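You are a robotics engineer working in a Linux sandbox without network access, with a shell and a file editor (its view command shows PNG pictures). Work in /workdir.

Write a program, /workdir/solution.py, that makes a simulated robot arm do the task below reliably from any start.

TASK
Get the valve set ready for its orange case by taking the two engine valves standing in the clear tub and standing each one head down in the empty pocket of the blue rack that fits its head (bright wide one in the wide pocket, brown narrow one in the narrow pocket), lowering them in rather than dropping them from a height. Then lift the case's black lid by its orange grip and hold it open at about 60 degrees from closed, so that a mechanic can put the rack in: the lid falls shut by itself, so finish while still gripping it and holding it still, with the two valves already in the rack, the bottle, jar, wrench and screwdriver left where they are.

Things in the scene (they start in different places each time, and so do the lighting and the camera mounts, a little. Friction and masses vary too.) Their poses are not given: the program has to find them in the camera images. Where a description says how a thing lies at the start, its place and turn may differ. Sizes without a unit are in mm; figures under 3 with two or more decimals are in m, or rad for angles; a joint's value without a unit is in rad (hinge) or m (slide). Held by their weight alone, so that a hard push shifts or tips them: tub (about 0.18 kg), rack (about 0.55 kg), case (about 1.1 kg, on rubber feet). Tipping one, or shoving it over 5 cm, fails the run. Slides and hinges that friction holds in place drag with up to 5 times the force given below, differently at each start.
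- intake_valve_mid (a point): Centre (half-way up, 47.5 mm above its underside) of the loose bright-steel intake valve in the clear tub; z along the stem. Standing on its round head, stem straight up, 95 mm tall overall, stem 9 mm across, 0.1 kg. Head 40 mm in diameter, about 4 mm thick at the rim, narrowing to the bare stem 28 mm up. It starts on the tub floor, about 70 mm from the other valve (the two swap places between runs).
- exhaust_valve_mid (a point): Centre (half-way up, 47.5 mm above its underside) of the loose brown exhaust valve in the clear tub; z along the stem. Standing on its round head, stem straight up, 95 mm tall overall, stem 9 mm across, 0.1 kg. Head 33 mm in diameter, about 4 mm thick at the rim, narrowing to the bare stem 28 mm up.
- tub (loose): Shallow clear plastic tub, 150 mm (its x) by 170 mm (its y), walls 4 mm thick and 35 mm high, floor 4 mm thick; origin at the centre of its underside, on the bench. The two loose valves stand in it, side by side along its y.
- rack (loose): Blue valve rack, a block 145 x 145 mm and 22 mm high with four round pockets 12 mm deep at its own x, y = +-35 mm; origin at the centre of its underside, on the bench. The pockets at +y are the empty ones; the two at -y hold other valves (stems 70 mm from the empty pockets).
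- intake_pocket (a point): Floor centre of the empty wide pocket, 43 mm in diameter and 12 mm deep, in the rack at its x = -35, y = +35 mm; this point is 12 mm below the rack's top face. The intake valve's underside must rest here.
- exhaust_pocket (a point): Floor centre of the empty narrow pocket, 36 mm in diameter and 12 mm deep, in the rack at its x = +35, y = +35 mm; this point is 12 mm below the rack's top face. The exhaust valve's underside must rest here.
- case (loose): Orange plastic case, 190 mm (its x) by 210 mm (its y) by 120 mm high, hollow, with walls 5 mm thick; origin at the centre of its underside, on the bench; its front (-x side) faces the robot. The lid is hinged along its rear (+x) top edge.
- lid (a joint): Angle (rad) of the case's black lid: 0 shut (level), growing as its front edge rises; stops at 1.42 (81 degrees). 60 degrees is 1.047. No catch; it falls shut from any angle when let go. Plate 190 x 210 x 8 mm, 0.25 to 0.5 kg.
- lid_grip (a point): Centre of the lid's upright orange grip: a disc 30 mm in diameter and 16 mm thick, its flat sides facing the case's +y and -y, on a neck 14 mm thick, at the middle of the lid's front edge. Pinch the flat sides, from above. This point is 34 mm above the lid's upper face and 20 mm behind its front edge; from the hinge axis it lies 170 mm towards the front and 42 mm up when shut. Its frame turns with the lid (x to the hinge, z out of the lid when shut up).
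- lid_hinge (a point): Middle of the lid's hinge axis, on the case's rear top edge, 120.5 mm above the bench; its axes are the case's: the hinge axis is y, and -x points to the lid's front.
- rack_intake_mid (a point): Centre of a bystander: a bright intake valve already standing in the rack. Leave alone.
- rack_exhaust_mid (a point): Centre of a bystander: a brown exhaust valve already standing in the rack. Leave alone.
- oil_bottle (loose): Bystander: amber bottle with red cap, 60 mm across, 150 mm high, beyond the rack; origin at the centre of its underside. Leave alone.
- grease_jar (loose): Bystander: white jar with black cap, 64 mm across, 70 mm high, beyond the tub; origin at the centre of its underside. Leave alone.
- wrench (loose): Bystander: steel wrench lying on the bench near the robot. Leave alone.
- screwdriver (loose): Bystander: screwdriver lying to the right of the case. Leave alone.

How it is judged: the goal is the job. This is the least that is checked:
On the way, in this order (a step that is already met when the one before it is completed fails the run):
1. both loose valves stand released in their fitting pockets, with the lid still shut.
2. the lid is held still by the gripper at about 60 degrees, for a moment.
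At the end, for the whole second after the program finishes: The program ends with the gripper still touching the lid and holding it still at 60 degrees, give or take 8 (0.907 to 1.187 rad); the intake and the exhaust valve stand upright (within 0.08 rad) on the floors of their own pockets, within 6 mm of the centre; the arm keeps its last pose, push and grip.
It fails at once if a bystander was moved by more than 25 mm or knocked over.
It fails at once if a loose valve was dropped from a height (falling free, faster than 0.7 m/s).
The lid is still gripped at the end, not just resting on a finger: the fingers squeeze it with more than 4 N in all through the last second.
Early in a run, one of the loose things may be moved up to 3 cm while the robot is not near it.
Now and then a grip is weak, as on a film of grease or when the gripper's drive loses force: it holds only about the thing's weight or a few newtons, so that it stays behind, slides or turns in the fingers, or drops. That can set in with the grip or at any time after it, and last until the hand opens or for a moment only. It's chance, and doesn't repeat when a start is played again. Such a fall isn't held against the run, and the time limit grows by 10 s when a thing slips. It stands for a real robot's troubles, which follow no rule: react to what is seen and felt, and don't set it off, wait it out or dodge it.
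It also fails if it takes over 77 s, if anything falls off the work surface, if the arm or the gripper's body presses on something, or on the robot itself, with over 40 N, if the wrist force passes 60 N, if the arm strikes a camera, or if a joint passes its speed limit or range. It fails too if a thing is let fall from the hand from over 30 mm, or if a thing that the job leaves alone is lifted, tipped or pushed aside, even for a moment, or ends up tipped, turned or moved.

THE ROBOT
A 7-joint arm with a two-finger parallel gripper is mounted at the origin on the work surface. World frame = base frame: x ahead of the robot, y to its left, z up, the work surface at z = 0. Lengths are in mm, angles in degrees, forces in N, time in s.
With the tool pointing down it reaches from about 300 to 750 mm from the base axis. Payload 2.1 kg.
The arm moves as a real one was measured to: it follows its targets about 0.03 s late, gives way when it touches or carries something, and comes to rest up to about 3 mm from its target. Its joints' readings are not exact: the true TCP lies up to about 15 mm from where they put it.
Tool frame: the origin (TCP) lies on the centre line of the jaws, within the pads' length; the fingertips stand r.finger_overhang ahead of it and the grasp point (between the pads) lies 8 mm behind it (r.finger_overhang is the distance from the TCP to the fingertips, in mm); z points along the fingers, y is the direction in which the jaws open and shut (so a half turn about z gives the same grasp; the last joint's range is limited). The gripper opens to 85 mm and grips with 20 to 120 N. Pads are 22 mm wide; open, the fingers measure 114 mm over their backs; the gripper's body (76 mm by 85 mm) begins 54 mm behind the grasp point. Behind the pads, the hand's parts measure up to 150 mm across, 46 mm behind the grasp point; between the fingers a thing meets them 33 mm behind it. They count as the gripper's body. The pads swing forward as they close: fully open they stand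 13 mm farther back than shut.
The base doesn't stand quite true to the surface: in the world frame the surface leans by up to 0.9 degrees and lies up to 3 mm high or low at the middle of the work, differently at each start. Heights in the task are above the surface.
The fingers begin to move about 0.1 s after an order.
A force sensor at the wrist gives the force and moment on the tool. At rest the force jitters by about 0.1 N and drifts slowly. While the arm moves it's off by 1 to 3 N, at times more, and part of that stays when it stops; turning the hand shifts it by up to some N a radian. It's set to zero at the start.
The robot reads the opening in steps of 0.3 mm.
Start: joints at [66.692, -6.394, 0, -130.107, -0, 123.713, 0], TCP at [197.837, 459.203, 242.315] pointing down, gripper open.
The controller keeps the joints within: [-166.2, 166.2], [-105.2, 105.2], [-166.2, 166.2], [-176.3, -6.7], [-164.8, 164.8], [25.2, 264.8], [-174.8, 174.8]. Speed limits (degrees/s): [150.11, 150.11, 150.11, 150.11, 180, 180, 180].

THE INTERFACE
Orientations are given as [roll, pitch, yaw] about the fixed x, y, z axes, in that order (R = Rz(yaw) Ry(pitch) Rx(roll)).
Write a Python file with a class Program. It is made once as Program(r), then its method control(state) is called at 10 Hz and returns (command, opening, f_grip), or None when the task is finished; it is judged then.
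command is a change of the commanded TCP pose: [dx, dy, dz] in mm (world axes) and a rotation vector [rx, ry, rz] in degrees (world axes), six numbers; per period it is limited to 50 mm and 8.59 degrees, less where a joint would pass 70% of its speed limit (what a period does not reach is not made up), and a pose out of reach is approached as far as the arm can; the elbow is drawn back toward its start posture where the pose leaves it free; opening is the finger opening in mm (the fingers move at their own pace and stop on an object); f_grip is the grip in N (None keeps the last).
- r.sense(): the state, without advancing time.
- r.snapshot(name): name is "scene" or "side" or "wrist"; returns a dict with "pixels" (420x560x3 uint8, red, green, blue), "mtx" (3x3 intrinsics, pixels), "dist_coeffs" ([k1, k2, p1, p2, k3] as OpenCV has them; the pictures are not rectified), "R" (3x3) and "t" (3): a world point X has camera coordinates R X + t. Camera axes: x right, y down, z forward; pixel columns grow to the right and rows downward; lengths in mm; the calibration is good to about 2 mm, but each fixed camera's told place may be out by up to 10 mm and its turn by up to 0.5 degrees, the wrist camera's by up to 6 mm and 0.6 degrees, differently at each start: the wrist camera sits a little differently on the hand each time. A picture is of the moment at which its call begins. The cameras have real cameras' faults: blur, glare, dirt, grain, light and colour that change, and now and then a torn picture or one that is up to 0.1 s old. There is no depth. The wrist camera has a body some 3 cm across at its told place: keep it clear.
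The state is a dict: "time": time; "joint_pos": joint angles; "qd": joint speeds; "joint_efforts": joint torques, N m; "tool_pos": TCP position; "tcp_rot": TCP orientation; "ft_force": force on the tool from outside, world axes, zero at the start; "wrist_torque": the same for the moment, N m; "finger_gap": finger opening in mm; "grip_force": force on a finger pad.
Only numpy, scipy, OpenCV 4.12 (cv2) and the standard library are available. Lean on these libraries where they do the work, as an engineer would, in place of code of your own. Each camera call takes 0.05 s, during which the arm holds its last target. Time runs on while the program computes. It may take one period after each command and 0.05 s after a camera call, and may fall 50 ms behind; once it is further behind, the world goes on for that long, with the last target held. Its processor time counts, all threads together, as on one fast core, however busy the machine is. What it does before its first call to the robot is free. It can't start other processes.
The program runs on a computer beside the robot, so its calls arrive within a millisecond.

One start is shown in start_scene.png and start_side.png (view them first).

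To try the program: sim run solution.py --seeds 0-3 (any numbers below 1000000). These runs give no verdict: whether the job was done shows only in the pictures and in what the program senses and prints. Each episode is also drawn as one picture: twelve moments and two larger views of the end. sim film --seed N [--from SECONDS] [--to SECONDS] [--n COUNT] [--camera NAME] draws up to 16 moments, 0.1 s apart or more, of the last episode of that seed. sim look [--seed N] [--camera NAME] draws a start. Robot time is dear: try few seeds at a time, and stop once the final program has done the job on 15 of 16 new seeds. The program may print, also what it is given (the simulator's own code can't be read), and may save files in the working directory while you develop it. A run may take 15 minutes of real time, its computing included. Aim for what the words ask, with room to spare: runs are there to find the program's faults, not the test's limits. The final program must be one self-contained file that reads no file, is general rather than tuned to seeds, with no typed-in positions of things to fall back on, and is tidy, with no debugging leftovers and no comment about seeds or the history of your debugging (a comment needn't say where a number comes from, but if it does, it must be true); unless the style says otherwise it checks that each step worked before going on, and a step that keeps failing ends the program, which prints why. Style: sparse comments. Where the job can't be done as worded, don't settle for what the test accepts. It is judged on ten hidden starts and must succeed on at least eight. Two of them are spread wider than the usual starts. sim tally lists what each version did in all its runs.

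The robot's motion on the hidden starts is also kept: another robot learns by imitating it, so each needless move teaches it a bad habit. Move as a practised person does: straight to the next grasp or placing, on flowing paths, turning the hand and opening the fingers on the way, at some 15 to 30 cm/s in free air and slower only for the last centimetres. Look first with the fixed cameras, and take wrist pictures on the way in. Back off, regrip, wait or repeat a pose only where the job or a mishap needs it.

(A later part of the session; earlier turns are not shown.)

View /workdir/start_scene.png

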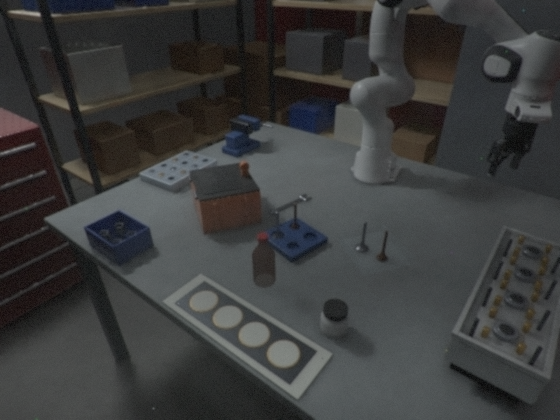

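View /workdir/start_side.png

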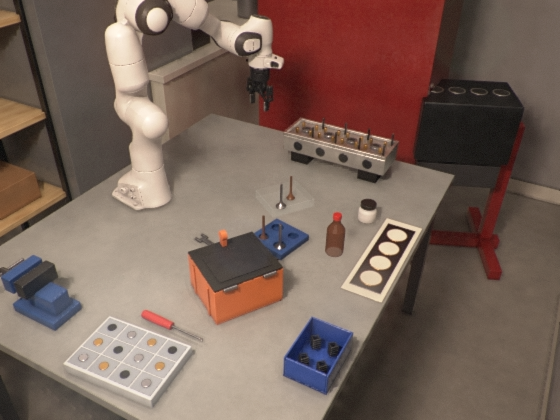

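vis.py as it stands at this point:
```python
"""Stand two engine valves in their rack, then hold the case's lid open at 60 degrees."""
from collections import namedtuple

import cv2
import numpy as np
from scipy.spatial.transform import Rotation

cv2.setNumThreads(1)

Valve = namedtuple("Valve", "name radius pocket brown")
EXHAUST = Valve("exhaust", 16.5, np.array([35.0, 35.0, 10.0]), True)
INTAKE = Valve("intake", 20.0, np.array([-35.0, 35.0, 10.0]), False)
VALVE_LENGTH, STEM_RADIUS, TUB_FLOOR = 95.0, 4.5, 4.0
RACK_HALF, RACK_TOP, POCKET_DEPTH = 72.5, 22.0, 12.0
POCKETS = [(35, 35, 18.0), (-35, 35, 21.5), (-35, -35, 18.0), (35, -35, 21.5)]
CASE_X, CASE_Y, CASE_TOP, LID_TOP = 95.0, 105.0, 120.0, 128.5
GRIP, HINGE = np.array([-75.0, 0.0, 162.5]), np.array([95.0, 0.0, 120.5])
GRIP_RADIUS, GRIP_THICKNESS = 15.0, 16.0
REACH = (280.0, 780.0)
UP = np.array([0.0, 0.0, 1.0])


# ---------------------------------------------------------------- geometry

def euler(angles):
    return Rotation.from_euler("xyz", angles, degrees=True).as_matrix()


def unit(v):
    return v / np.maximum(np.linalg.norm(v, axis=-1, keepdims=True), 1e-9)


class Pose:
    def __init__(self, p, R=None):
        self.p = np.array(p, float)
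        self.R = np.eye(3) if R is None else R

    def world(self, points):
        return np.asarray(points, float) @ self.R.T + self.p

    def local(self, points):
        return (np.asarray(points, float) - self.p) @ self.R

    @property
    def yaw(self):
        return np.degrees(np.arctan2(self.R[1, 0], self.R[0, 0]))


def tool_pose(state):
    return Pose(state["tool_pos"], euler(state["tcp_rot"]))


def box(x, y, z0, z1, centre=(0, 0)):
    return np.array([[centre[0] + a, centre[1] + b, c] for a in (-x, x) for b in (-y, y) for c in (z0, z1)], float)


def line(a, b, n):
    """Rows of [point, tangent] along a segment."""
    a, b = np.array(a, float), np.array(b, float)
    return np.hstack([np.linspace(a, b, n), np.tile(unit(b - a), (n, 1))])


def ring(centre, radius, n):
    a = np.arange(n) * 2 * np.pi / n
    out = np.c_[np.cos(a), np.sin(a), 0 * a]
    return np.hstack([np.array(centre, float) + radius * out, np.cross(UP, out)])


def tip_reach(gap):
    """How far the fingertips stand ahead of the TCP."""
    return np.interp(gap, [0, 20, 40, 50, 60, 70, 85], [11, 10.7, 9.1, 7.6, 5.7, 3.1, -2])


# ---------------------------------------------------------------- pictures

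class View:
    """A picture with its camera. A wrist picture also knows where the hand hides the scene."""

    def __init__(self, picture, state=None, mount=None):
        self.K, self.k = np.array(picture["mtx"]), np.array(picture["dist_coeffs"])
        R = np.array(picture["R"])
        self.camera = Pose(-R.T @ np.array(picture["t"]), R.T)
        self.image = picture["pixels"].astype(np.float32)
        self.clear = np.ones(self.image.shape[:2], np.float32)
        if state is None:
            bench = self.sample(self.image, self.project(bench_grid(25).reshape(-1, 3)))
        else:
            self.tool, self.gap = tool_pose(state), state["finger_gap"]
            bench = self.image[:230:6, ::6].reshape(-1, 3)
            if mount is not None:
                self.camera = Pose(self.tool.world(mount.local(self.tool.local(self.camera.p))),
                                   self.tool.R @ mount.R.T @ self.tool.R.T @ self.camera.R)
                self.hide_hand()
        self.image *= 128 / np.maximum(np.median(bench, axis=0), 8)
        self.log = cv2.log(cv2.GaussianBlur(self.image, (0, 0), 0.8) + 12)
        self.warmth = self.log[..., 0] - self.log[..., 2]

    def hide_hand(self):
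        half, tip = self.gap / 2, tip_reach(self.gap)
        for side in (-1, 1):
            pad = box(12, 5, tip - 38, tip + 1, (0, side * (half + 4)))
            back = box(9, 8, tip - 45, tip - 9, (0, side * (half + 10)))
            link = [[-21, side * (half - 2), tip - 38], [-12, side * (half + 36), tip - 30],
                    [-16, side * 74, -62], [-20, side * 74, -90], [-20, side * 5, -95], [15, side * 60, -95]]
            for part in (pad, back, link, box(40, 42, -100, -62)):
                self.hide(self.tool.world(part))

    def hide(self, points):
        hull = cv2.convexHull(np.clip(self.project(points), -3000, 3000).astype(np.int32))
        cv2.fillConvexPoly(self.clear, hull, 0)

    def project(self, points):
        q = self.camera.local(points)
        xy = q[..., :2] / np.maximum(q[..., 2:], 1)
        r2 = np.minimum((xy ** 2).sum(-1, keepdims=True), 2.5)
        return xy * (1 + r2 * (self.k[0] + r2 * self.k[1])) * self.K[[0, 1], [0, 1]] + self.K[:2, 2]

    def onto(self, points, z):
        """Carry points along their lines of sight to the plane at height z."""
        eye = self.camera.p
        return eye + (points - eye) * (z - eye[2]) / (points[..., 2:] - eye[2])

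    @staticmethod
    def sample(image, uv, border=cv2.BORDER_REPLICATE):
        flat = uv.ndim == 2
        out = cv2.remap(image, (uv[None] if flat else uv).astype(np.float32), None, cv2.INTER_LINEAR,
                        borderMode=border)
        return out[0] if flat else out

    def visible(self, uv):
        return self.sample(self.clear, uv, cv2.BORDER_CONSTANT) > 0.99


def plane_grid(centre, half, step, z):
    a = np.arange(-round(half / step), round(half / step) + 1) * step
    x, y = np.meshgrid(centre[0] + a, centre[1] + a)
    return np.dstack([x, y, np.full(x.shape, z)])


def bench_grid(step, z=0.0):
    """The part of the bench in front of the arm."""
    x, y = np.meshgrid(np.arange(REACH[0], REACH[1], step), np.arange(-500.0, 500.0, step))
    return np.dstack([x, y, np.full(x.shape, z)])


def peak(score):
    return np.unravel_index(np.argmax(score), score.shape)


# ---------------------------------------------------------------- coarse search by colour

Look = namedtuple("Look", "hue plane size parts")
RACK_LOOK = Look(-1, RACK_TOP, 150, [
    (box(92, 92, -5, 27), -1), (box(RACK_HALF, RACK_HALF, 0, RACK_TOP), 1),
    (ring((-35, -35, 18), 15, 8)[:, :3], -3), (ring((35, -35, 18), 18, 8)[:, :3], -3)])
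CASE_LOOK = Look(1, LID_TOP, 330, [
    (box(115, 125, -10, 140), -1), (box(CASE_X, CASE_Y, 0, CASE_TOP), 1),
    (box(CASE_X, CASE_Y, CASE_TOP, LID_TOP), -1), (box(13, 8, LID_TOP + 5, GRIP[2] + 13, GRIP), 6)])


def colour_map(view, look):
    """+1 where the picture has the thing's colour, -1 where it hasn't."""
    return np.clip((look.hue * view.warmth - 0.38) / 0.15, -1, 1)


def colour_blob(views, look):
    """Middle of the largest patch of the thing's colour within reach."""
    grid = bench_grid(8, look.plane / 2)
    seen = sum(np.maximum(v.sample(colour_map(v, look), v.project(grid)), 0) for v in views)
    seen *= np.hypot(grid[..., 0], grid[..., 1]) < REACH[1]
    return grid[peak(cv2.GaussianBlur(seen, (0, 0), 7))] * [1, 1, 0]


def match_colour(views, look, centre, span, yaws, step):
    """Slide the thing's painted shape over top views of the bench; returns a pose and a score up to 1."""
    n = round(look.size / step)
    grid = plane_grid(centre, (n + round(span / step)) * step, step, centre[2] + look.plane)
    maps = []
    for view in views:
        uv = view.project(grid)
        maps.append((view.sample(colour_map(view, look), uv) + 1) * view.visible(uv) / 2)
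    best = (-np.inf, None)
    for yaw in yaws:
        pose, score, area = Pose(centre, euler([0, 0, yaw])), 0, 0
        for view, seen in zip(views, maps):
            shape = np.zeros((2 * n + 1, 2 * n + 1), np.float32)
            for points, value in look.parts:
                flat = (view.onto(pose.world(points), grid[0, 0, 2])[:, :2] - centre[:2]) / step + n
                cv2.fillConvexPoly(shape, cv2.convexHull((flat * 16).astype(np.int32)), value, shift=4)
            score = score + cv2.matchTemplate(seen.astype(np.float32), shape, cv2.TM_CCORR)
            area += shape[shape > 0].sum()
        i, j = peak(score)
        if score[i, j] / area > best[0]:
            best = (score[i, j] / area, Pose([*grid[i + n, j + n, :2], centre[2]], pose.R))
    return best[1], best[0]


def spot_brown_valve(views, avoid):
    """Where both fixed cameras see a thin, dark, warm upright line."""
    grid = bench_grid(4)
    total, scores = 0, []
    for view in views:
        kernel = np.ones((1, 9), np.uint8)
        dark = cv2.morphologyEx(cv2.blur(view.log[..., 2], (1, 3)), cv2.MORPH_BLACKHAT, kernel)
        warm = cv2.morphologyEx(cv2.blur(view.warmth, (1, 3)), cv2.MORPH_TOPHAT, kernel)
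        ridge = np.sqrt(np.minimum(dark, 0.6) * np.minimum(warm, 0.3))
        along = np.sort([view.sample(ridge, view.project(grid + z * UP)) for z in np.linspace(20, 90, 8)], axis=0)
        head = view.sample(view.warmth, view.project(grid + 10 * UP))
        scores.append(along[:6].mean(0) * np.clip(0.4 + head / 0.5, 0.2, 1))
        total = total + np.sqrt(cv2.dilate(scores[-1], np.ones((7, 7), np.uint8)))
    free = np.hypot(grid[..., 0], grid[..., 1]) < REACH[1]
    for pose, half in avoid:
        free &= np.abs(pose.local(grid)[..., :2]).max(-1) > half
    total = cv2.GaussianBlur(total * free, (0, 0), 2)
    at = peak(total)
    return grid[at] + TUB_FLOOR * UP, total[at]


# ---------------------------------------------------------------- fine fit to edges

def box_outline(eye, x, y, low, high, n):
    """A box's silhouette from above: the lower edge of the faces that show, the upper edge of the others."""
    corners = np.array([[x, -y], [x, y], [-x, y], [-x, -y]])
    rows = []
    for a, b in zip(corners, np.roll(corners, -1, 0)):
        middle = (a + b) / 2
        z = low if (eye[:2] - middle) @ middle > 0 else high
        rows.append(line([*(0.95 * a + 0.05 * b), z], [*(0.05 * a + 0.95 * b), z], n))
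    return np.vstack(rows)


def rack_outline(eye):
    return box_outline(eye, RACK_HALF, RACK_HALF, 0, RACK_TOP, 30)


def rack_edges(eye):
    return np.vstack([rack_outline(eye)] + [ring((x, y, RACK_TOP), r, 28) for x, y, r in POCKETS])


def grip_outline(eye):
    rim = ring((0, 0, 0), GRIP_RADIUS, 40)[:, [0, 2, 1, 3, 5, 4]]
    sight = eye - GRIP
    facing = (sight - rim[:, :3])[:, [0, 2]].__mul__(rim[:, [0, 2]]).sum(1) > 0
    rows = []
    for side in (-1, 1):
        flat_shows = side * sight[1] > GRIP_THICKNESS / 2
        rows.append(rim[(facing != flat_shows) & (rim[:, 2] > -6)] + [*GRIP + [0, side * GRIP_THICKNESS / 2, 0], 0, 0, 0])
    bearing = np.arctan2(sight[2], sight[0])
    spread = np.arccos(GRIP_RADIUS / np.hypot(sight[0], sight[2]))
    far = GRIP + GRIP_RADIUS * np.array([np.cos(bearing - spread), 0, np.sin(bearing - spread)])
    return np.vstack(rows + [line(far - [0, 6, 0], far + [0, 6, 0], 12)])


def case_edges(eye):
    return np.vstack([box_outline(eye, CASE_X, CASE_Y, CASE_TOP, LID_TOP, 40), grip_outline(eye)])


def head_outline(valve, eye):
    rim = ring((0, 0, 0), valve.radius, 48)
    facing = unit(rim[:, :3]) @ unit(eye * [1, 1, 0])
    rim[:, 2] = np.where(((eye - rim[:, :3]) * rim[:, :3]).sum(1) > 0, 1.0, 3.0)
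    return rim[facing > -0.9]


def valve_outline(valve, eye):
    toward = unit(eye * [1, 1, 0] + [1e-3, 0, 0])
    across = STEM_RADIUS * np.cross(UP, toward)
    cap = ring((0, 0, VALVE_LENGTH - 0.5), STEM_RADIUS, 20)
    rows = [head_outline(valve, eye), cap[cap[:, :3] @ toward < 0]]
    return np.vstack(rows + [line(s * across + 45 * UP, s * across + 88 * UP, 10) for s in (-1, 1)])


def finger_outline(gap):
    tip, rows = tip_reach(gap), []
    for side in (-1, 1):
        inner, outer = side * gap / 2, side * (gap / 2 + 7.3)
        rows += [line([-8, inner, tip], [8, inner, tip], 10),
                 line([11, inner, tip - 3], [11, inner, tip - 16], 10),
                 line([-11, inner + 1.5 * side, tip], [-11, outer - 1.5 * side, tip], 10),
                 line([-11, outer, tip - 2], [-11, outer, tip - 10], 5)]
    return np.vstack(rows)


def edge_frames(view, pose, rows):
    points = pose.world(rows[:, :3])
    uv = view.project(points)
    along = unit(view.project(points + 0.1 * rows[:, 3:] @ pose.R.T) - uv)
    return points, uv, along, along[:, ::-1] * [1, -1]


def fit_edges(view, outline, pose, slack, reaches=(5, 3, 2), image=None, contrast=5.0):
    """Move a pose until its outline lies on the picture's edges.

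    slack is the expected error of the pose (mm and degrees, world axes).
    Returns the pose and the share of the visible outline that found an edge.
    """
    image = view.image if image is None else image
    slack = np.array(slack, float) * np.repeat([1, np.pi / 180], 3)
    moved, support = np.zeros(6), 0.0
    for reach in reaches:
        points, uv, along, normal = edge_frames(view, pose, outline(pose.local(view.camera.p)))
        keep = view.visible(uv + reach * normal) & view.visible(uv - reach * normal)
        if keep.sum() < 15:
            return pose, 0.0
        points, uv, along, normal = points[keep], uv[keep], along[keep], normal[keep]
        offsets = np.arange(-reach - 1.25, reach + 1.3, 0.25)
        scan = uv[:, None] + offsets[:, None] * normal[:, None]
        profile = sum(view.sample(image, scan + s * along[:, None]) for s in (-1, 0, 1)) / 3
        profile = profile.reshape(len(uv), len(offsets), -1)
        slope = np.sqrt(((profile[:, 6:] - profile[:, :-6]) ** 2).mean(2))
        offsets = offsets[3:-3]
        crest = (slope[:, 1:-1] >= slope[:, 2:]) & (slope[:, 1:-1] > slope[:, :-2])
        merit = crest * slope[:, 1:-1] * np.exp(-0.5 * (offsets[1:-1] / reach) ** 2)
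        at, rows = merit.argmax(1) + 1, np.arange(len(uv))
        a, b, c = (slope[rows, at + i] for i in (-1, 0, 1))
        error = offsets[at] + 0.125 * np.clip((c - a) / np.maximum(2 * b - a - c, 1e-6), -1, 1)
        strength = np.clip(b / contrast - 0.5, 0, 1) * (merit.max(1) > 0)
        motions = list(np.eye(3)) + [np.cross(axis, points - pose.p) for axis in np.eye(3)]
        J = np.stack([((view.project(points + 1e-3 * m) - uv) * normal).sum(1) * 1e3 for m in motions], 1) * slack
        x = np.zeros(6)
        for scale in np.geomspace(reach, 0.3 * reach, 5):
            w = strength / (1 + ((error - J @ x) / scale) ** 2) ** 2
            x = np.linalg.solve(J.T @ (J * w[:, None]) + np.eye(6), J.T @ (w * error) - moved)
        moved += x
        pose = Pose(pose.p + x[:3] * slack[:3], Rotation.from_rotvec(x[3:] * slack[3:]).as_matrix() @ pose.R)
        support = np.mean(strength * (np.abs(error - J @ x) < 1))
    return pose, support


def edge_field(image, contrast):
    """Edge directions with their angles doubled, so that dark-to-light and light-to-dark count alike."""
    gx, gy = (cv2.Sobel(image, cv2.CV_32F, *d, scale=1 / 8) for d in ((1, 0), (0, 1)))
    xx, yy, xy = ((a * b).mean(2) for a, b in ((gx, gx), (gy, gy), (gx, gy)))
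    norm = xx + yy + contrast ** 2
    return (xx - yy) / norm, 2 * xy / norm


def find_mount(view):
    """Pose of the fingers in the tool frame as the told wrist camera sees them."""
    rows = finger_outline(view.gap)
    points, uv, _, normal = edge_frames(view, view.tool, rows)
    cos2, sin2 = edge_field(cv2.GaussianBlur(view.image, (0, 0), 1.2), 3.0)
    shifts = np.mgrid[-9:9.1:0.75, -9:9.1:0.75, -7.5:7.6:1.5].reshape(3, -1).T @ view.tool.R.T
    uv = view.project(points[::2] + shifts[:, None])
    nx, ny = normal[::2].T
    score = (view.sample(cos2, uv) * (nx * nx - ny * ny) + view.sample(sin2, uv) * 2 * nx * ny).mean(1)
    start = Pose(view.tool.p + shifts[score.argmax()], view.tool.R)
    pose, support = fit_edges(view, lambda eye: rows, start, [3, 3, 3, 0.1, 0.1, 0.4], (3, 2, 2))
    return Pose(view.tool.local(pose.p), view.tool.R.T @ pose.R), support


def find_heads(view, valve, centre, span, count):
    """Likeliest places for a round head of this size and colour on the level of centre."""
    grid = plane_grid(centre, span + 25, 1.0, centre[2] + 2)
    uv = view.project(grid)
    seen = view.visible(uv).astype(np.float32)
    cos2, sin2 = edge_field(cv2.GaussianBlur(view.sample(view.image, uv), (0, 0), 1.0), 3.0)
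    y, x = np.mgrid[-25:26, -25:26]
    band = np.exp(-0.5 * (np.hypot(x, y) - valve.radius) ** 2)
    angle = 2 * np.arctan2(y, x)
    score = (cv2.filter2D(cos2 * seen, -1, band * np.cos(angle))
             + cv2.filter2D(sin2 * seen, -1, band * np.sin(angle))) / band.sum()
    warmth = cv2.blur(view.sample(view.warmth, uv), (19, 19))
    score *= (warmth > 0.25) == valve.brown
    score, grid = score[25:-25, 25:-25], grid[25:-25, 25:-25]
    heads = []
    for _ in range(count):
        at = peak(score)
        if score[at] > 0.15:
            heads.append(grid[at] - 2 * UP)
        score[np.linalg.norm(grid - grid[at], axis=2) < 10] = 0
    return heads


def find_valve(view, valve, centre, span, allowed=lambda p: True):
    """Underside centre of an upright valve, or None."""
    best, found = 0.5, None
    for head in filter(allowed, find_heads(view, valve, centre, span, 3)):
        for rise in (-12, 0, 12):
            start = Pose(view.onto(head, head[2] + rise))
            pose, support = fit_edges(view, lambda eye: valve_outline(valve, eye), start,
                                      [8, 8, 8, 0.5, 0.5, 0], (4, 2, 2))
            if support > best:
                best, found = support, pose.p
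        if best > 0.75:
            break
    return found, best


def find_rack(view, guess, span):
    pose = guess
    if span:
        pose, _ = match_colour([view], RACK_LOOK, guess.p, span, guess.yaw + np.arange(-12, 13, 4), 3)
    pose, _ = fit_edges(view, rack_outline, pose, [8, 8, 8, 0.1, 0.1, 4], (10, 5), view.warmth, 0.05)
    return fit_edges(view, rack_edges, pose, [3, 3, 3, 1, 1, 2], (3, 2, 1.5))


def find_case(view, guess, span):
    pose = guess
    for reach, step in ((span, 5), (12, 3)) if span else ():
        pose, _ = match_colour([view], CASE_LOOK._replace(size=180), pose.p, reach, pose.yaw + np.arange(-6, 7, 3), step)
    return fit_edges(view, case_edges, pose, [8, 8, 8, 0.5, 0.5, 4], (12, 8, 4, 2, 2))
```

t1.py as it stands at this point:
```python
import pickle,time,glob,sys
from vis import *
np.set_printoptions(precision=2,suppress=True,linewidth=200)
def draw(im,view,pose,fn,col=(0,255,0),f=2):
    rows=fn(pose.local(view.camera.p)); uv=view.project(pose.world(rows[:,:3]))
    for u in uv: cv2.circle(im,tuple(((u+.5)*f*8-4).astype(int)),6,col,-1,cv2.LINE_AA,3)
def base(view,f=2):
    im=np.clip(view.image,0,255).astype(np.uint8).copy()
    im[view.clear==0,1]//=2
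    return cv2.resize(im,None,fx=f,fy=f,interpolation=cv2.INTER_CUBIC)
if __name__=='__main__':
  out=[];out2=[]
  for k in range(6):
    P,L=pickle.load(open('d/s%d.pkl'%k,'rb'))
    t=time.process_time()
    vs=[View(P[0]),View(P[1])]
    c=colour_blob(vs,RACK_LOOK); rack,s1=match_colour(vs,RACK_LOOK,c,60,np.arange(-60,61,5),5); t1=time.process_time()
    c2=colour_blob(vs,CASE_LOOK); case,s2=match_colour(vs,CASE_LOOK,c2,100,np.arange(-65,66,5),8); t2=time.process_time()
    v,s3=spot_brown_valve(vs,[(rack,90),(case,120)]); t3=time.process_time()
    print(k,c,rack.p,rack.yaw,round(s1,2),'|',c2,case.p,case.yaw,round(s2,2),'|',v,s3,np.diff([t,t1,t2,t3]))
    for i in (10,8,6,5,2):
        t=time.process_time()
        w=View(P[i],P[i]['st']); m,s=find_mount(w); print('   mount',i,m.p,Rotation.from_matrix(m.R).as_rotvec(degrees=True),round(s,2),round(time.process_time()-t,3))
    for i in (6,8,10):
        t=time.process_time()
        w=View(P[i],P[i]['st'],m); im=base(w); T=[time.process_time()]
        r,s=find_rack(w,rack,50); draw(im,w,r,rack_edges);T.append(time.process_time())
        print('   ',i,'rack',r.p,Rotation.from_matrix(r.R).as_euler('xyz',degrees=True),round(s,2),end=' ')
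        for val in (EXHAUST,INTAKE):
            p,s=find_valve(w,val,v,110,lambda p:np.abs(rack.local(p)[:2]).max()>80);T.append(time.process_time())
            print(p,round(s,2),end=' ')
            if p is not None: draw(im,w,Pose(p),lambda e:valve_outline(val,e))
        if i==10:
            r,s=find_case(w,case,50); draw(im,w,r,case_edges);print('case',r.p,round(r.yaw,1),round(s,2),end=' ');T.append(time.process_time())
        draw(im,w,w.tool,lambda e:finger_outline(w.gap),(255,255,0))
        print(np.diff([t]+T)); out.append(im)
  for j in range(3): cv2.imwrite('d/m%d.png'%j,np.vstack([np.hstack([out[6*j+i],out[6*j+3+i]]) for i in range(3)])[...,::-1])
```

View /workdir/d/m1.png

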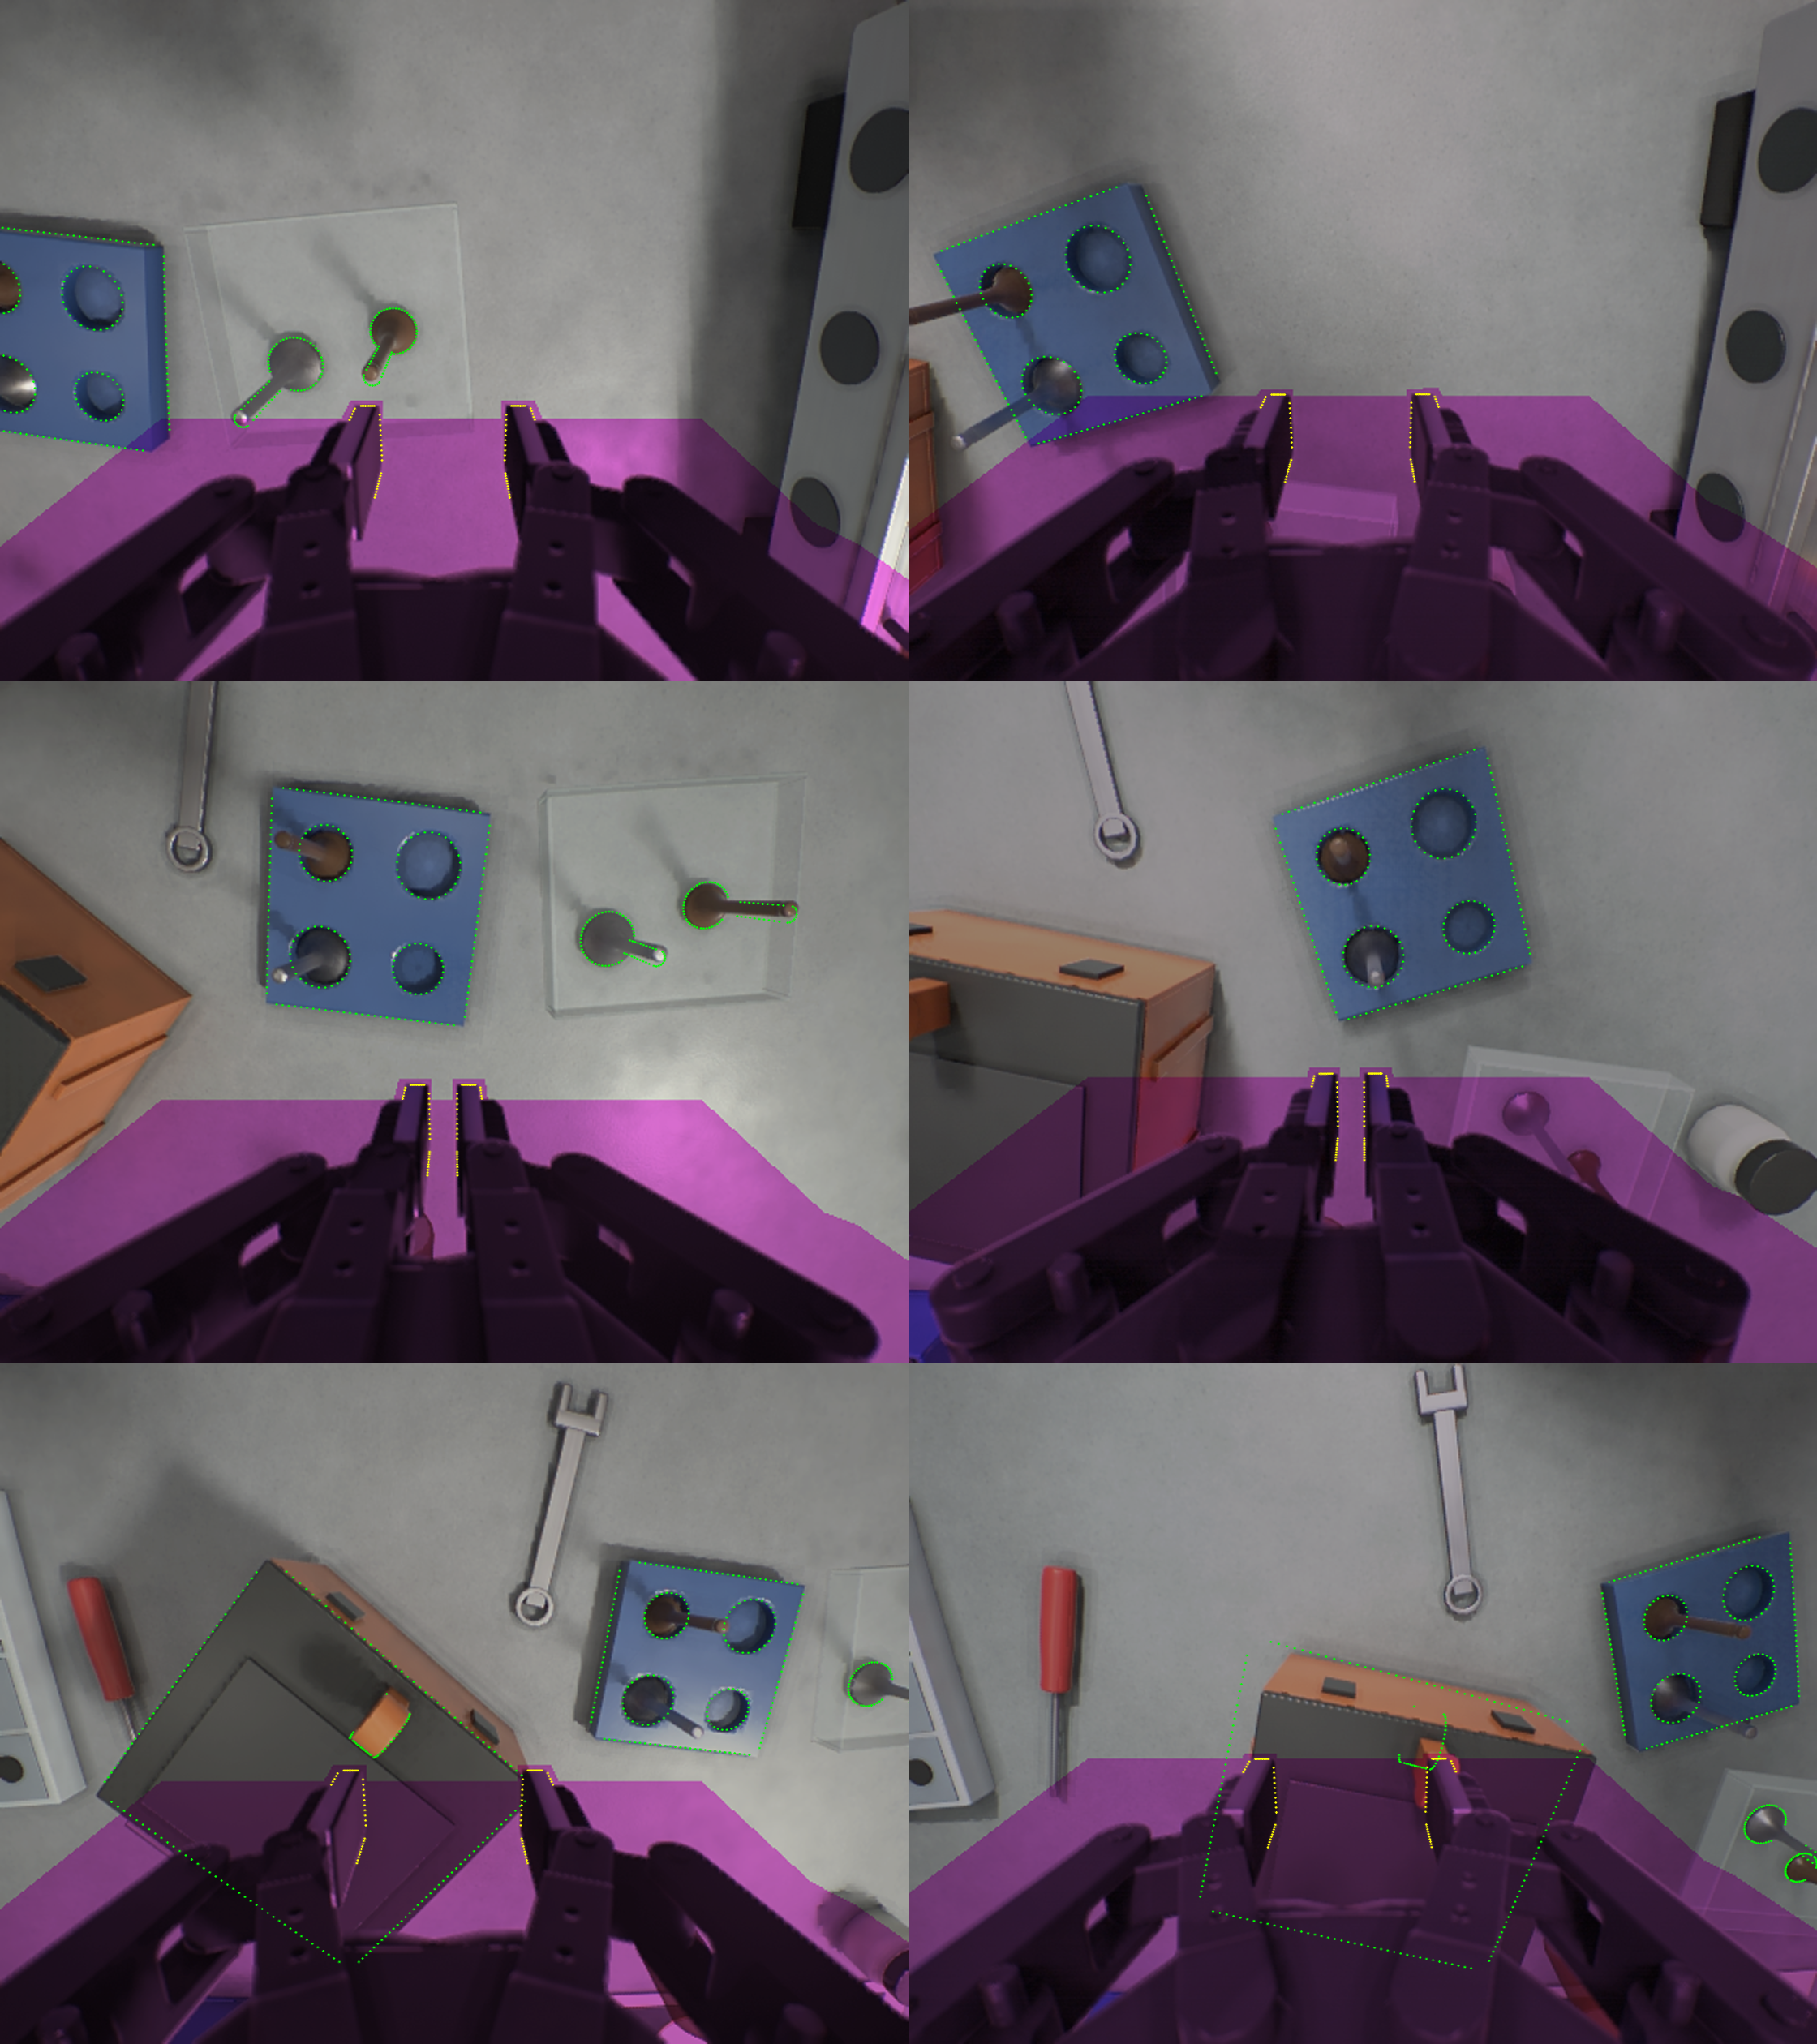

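```bash
cd /workdir; python3 - <<'E'
s=open('vis.py').read()
s=s.replace('''            link = [[-21, side * (half - 2), tip - 38], [-12, side * (half + 36), tip - 30],
                    [-16, side * 74, -62], [-20, side * 74, -90], [-20, side * 5, -95], [15, side * 60, -95]]
            for part in (pad, back, link, box(40, 42, -100, -62)):''','''            link = [[-20, side * (half - 1), tip - 38], [-14, side * (half + 34), tip - 38],
                    [-14, side * 70, -64], [-14, side * 70, -90], [-20, side * 3, -85], [15, side * 60, -90]]
            for part in (pad, back, link, box(18, 40, -100, -55)):''')
s=s.replace('''def colour_map(view, look):
    """+1 where the picture has the thing's colour, -1 where it hasn't."""
    return np.clip((look.hue * view.warmth - 0.38) / 0.15, -1, 1)
''','''def colour_map(view, look, grid):
    """+1 where the thing's colour shows on the grid, -1 where it doesn't, 0 where the view is blocked."""
    uv = view.project(grid)
    hue, seen = look.hue * view.sample(view.warmth, uv), view.visible(uv)
    level = max(0.45 * np.percentile(hue * seen, 98.5), 0.12)
    return (np.clip(3 * (hue / level - 1), -1, 1) * seen).astype(np.float32)
''')
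s=s.replace("sum(np.maximum(v.sample(colour_map(v, look), v.project(grid)), 0) for v in views)","sum(np.maximum(colour_map(view, look, grid), 0) for view in views)")
s=s.replace('''    maps = []
    for view in views:
        uv = view.project(grid)
        maps.append((view.sample(colour_map(view, look), uv) + 1) * view.visible(uv) / 2)
''','''    maps = [colour_map(view, look, grid) for view in views]
''')
s=s.replace("seen.astype(np.float32), shape","seen, shape").replace("area += shape[shape > 0].sum()","area += np.abs(shape).sum()")
s=s.replace("facing = (sight - rim[:, :3])[:, [0, 2]].__mul__(rim[:, [0, 2]]).sum(1) > 0","facing = ((sight - rim[:, :3]) * rim[:, :3]).sum(1) > 0")
s=s.replace("[8, 8, 8, 0.5, 0.5, 0], (4, 2, 2))","[8, 8, 8, 1, 1, 0], (4, 2, 2))")
open('vis.py','w').write(s)
s=open('t1.py').read()
s=s.replace("t2=time.process_time()","print(case.p,case.yaw,s2);case,s2=match_colour(vs,CASE_LOOK,case.p,25,case.yaw+np.arange(-9,10,3),5); t2=time.process_time()").replace("(10,8,6,5,2)","(6,)")
open('t1.py','w').write(s)
E
OMP_NUM_THREADS=1 python3 t1.py
```

View /workdir/d/m0.png

```text
[ 576. -300.    0.] -9.999999999999998 0.7516944
0 [552.  12.   0.] [552.   2.   0.] -15.000000000000002 0.69 | [ 632. -228.    0.] [ 571. -305.    0.] -13.0 0.75 | [600. 284.   4.] 0.8653865 [0.07 0.08 0.06]
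   mount 6 [ 4.4   3.5  -1.04] [-0.    0.   -0.14] 0.97 0.066
    6 rack [554.26   6.96   4.63] [  0.28  -0.88 -11.98] 0.96 [611.38 292.13  -2.63] 1.0 [557.38 243.78  -8.11] 0.89 [0.01 0.02 0.04 0.04]
    8 rack [552.13   4.59   6.81] [ -0.33  -0.14 -12.2 ] 0.86 [603.47 292.05   3.52] 1.0 [545.2  243.99   7.19] 0.9 [0.01 0.02 0.04 0.04]
    10 rack [558.88  16.16 -16.91] [ -0.81  -0.38 -12.06] 0.63 None 0.5 [548.02 224.91  16.83] 0.68 case [ 536.05 -328.86    5.7 ] -23.5 0.22 [0.01 0.02 0.03 0.05 0.02]
[ 560. -228.    0.] 5.0 0.74753225
1 [576.  52.   0.] [576.  27.   0.] -5.0 0.59 | [ 640. -196.    0.] [ 560. -233.    0.] -1.0 0.78 | [652. 268.   4.] 0.959916 [0.05 0.06 0.05]
   mount 6 [-2.42 -1.99  2.59] [0.01 0.   0.25] 1.0 0.056
    6 rack [592.71  30.92  -0.31] [ 0.01 -0.7  -3.79] 0.94 None 0.5 None 0.5 [0.01 0.02 0.03 0.03]
    8 rack [588.56  32.88   7.23] [ 0.14 -0.42 -3.32] 0.98 [678.8  288.38  -7.36] 1.0 [630.98 352.13   1.01] 0.96 [0.01 0.02 0.04 0.04]
    10 rack [592.6   45.23 -13.89] [-0.68 -0.63 -3.38] 0.7 None 0.5 None 0.5 case [ 544.65 -219.48    1.61] -4.2 1.0 [0.01 0.02 0.03 0.03 0.02]
[ 512. -268.    0.] -45.00000000000001 0.76183325
2 [480.  20.   0.] [475.   5.   0.] -9.999999999999998 0.57 | [ 584. -268.    0.] [ 507. -273.    0.] -42.00000000000001 0.82 | [468. 244.   4.] 0.99376315 [0.05 0.07 0.06]
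   mount 6 [ 1.52 -0.67 -2.61] [0.01 0.   0.07] 1.0 0.064
    6 rack [469.85  10.46   1.09] [ 0.8  -1.91 -6.82] 0.94 [467.63 249.78  -4.2 ] 0.94 [490.73 178.81   2.98] 0.94 [0.01 0.02 0.05 0.05]
    8 rack [468.63   6.81   1.62] [-0.1  -1.18 -6.95] 0.9 [464.17 251.08  -2.85] 1.0 [489.03 178.25  -0.48] 0.96 [0.01 0.03 0.05 0.04]
    10 rack [466.21   5.33  -5.23] [ 0.59 -0.79 -6.4 ] 0.92 None 0.5 [488.4  182.44  -9.22] 1.0 case [ 528.25 -286.78    2.11] -41.7 0.98 [0.01 0.02 0.03 0.04 0.02]
[ 544. -156.    0.] -5.0 0.7158739
3 [432. 108.   0.] [432.  88.   0.] 15.000000000000002 0.5 | [ 616. -132.    0.] [ 539. -166.    0.] -13.999999999999998 0.73 | [664. 244.   4.] 0.98677343 [0.04 0.06 0.05]
   mount 6 [ 0.85 -0.53  4.86] [ 0.    0.   -0.04] 0.96 0.053
    6 rack [457.54  96.14   6.2 ] [-0.69 -0.36 16.67] 0.92 None 0.5 None 0.5 [0.01 0.02 0.03 0.03]
    8 rack [455.95  94.02   8.56] [-0.28 -0.27 16.98] 0.88 None 0.5 [633.37 200.42   4.85] 0.83 [0.01 0.02 0.03 0.04]
    10 rack [453.09  93.69   1.4 ] [ 0.03 -0.45 16.87] 0.96 [687.67 265.09  -6.9 ] 0.82 [624.67 192.37  10.79] 0.89 case [ 503.35 -225.59    2.75] -5.1 0.07 [0.01 0.02 0.04 0.04 0.03]
[ 576. -180.    0.] 9.999999999999998 0.68648106
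4 [608. 196.   0.] [613. 191.   0.] -5.0 0.48 | [ 656. -164.    0.] [ 571. -185.    0.] 6.999999999999999 0.71 | [472. 400.   4.] 0.55784416 [0.04 0.06 0.06]
   mount 6 [5.81 3.24 3.27] [-0.    0.   -0.09] 0.95 0.073
    6 rack [622.58 188.54   5.52] [ 0.01 -0.01  0.38] 0.3 [479.88 398.03   4.84] 1.0 [494.41 332.46  11.  ] 1.0 [0.02 0.03 0.06 0.07]
    8 rack [628.72 174.02   6.77] [  1.    -0.11 -11.39] 0.94 [477.24 405.98  -5.08] 1.0 [493.03 333.08   4.92] 1.0 [0.02 0.03 0.07 0.07]
    10 rack [628.65 174.6   -1.26] [  0.44  -0.88 -11.99] 0.89 None 0.5 None 0.5 case [ 526.49 -130.86   14.95] 21.1 0.15 [0.02 0.02 0.05 0.04 0.04]
[ 576. -124.    0.] 19.999999999999996 0.736006
5 [456. 116.   0.] [471.  81.   0.] 0.0 0.42 | [ 648. -180.    0.] [ 576. -129.    0.] 19.999999999999996 0.8 | [392. 300.   4.] 0.8888404 [0.06 0.09 0.08]
   mount 6 [ 0.17 -0.1  -3.28] [-0.  0.  0.] 1.0 0.075
    6 rack [477.1   77.84   2.29] [-1.34 -1.08 -1.03] 0.75 [408.78 304.51  -2.06] 0.87 [457.41 244.07  -3.09] 0.9 [0.01 0.03 0.06 0.08]
    8 rack [474.53  76.82   5.98] [-0.53 -0.94 -0.76] 0.98 [407.59 304.46  -2.11] 0.98 [454.99 248.4   -6.33] 0.83 [0.01 0.03 0.07 0.05]
    10 rack [472.99  72.22   2.31] [-1.1  -1.47 -0.84] 0.88 None 0.5 None 0.5 case [ 577.23 -119.57    5.29] 19.9 1.0 [0.01 0.02 0.03 0.03 0.02]
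```

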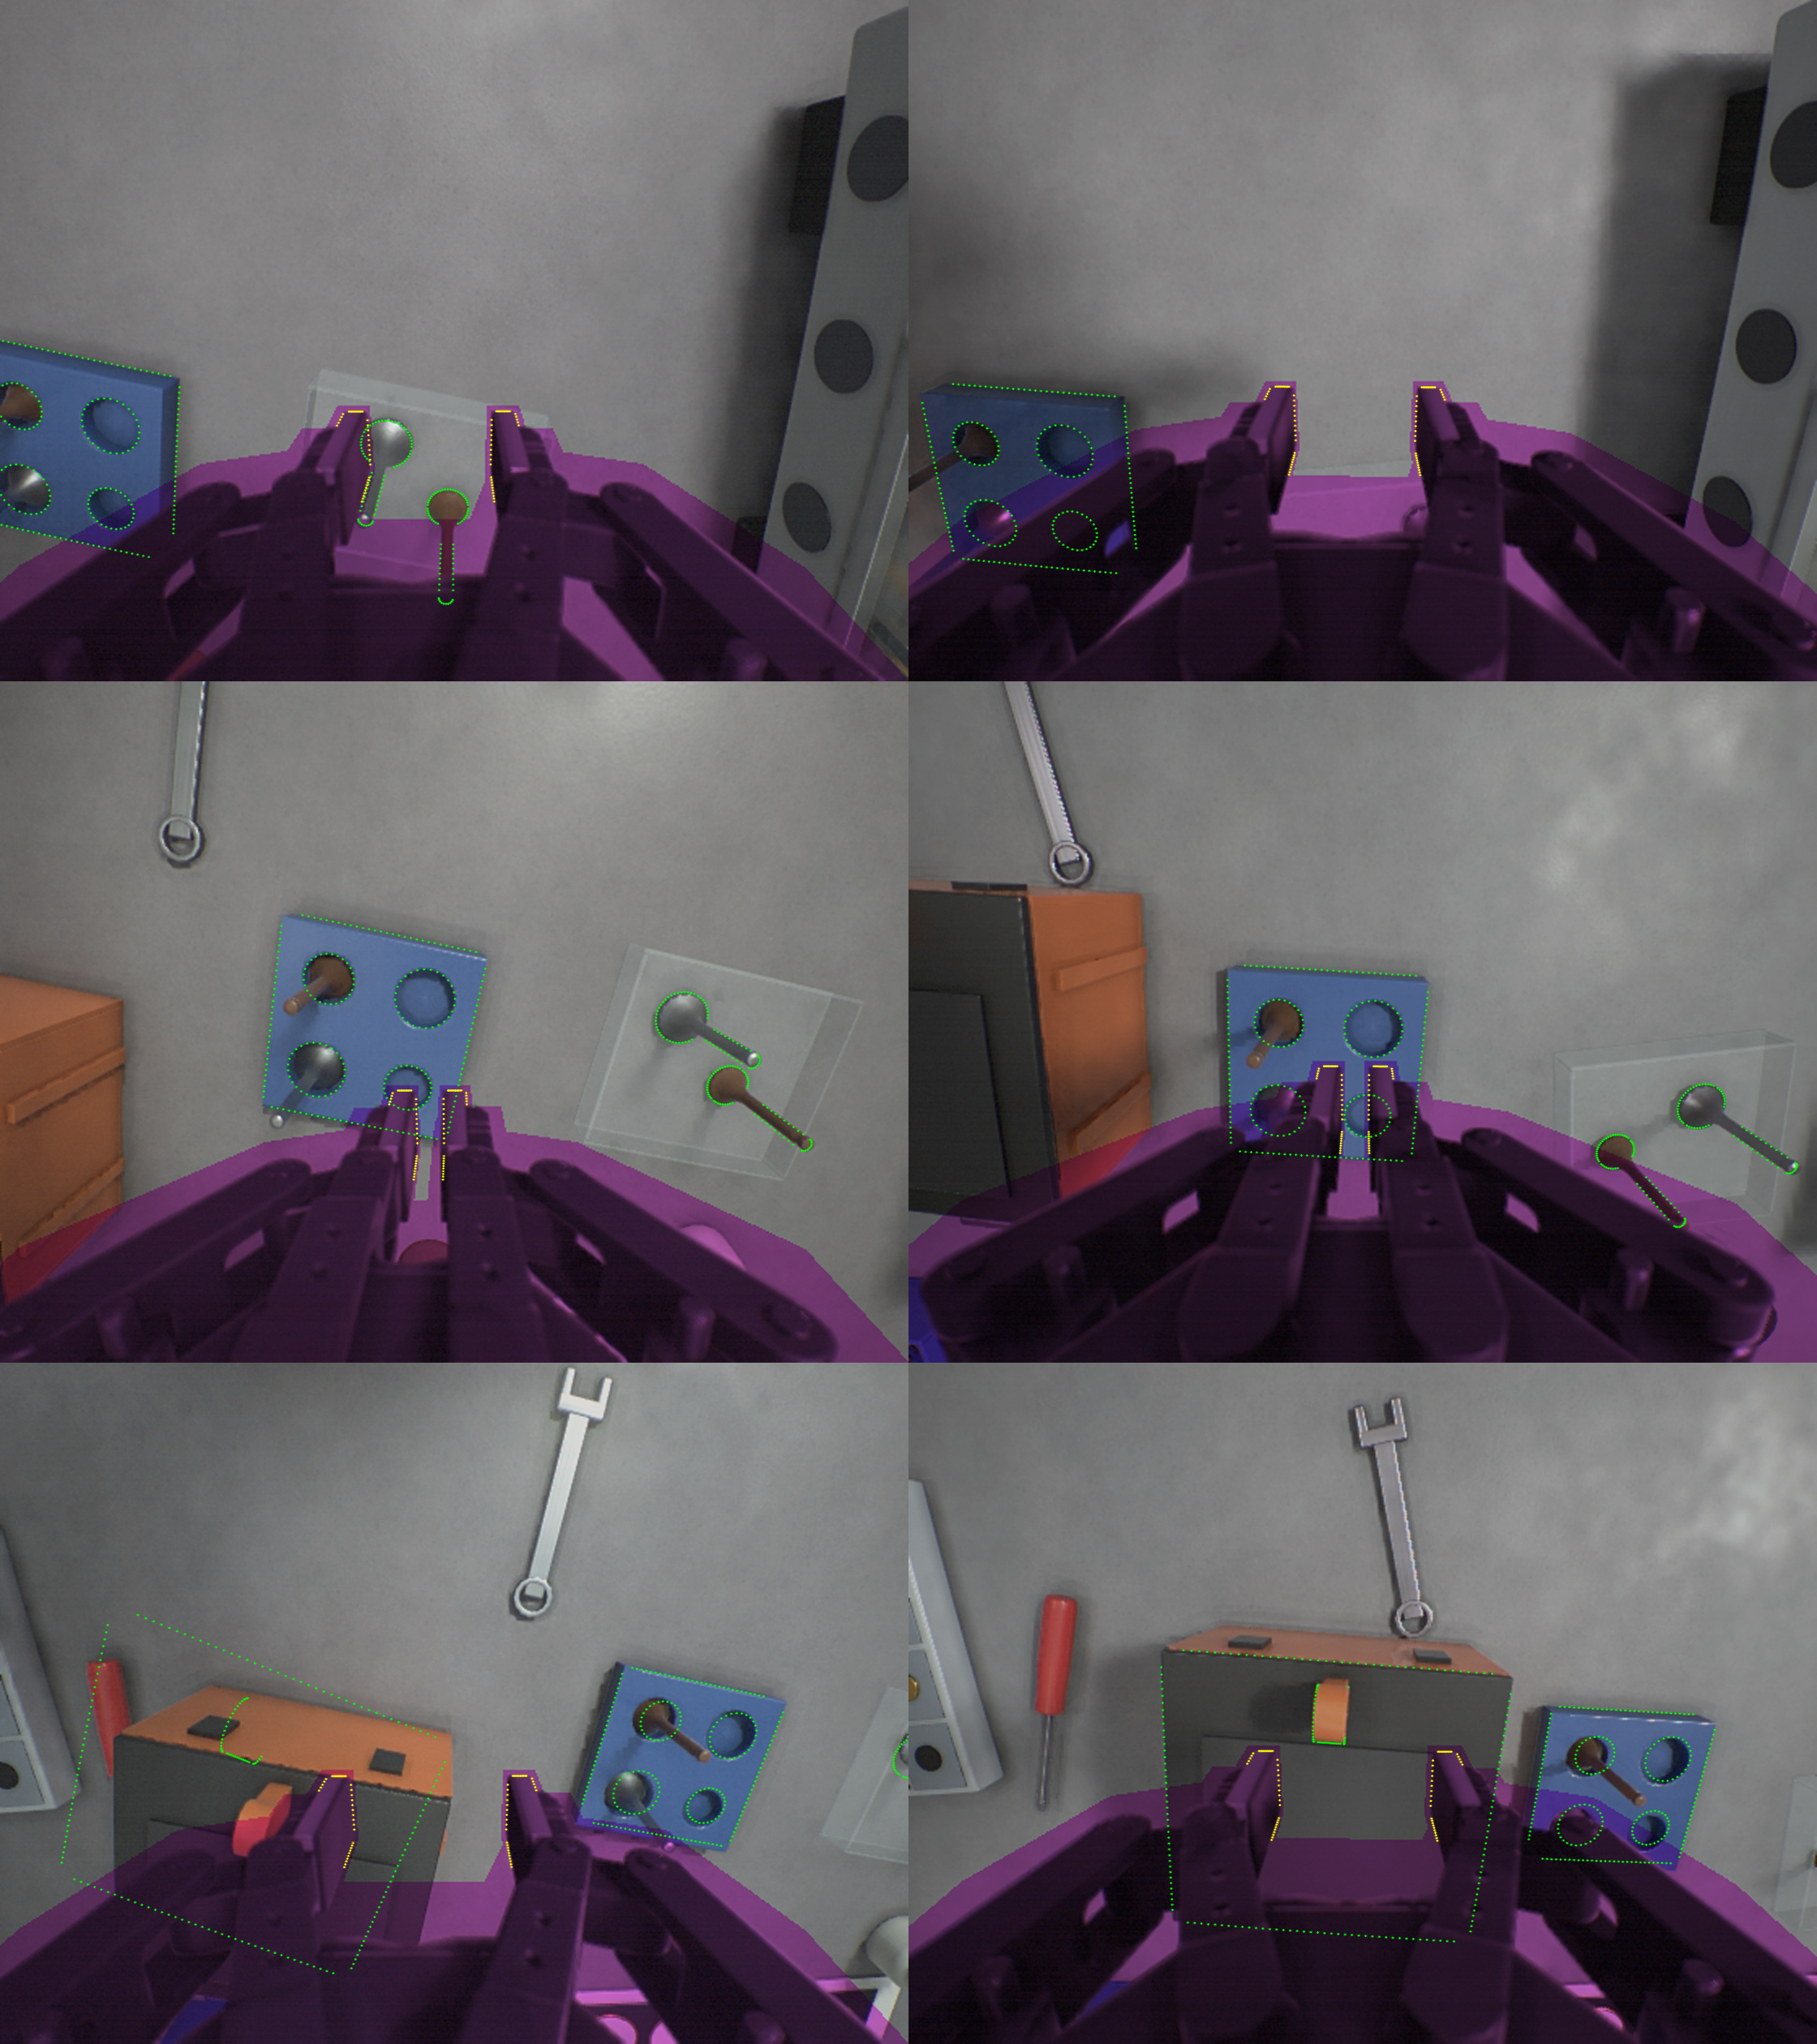

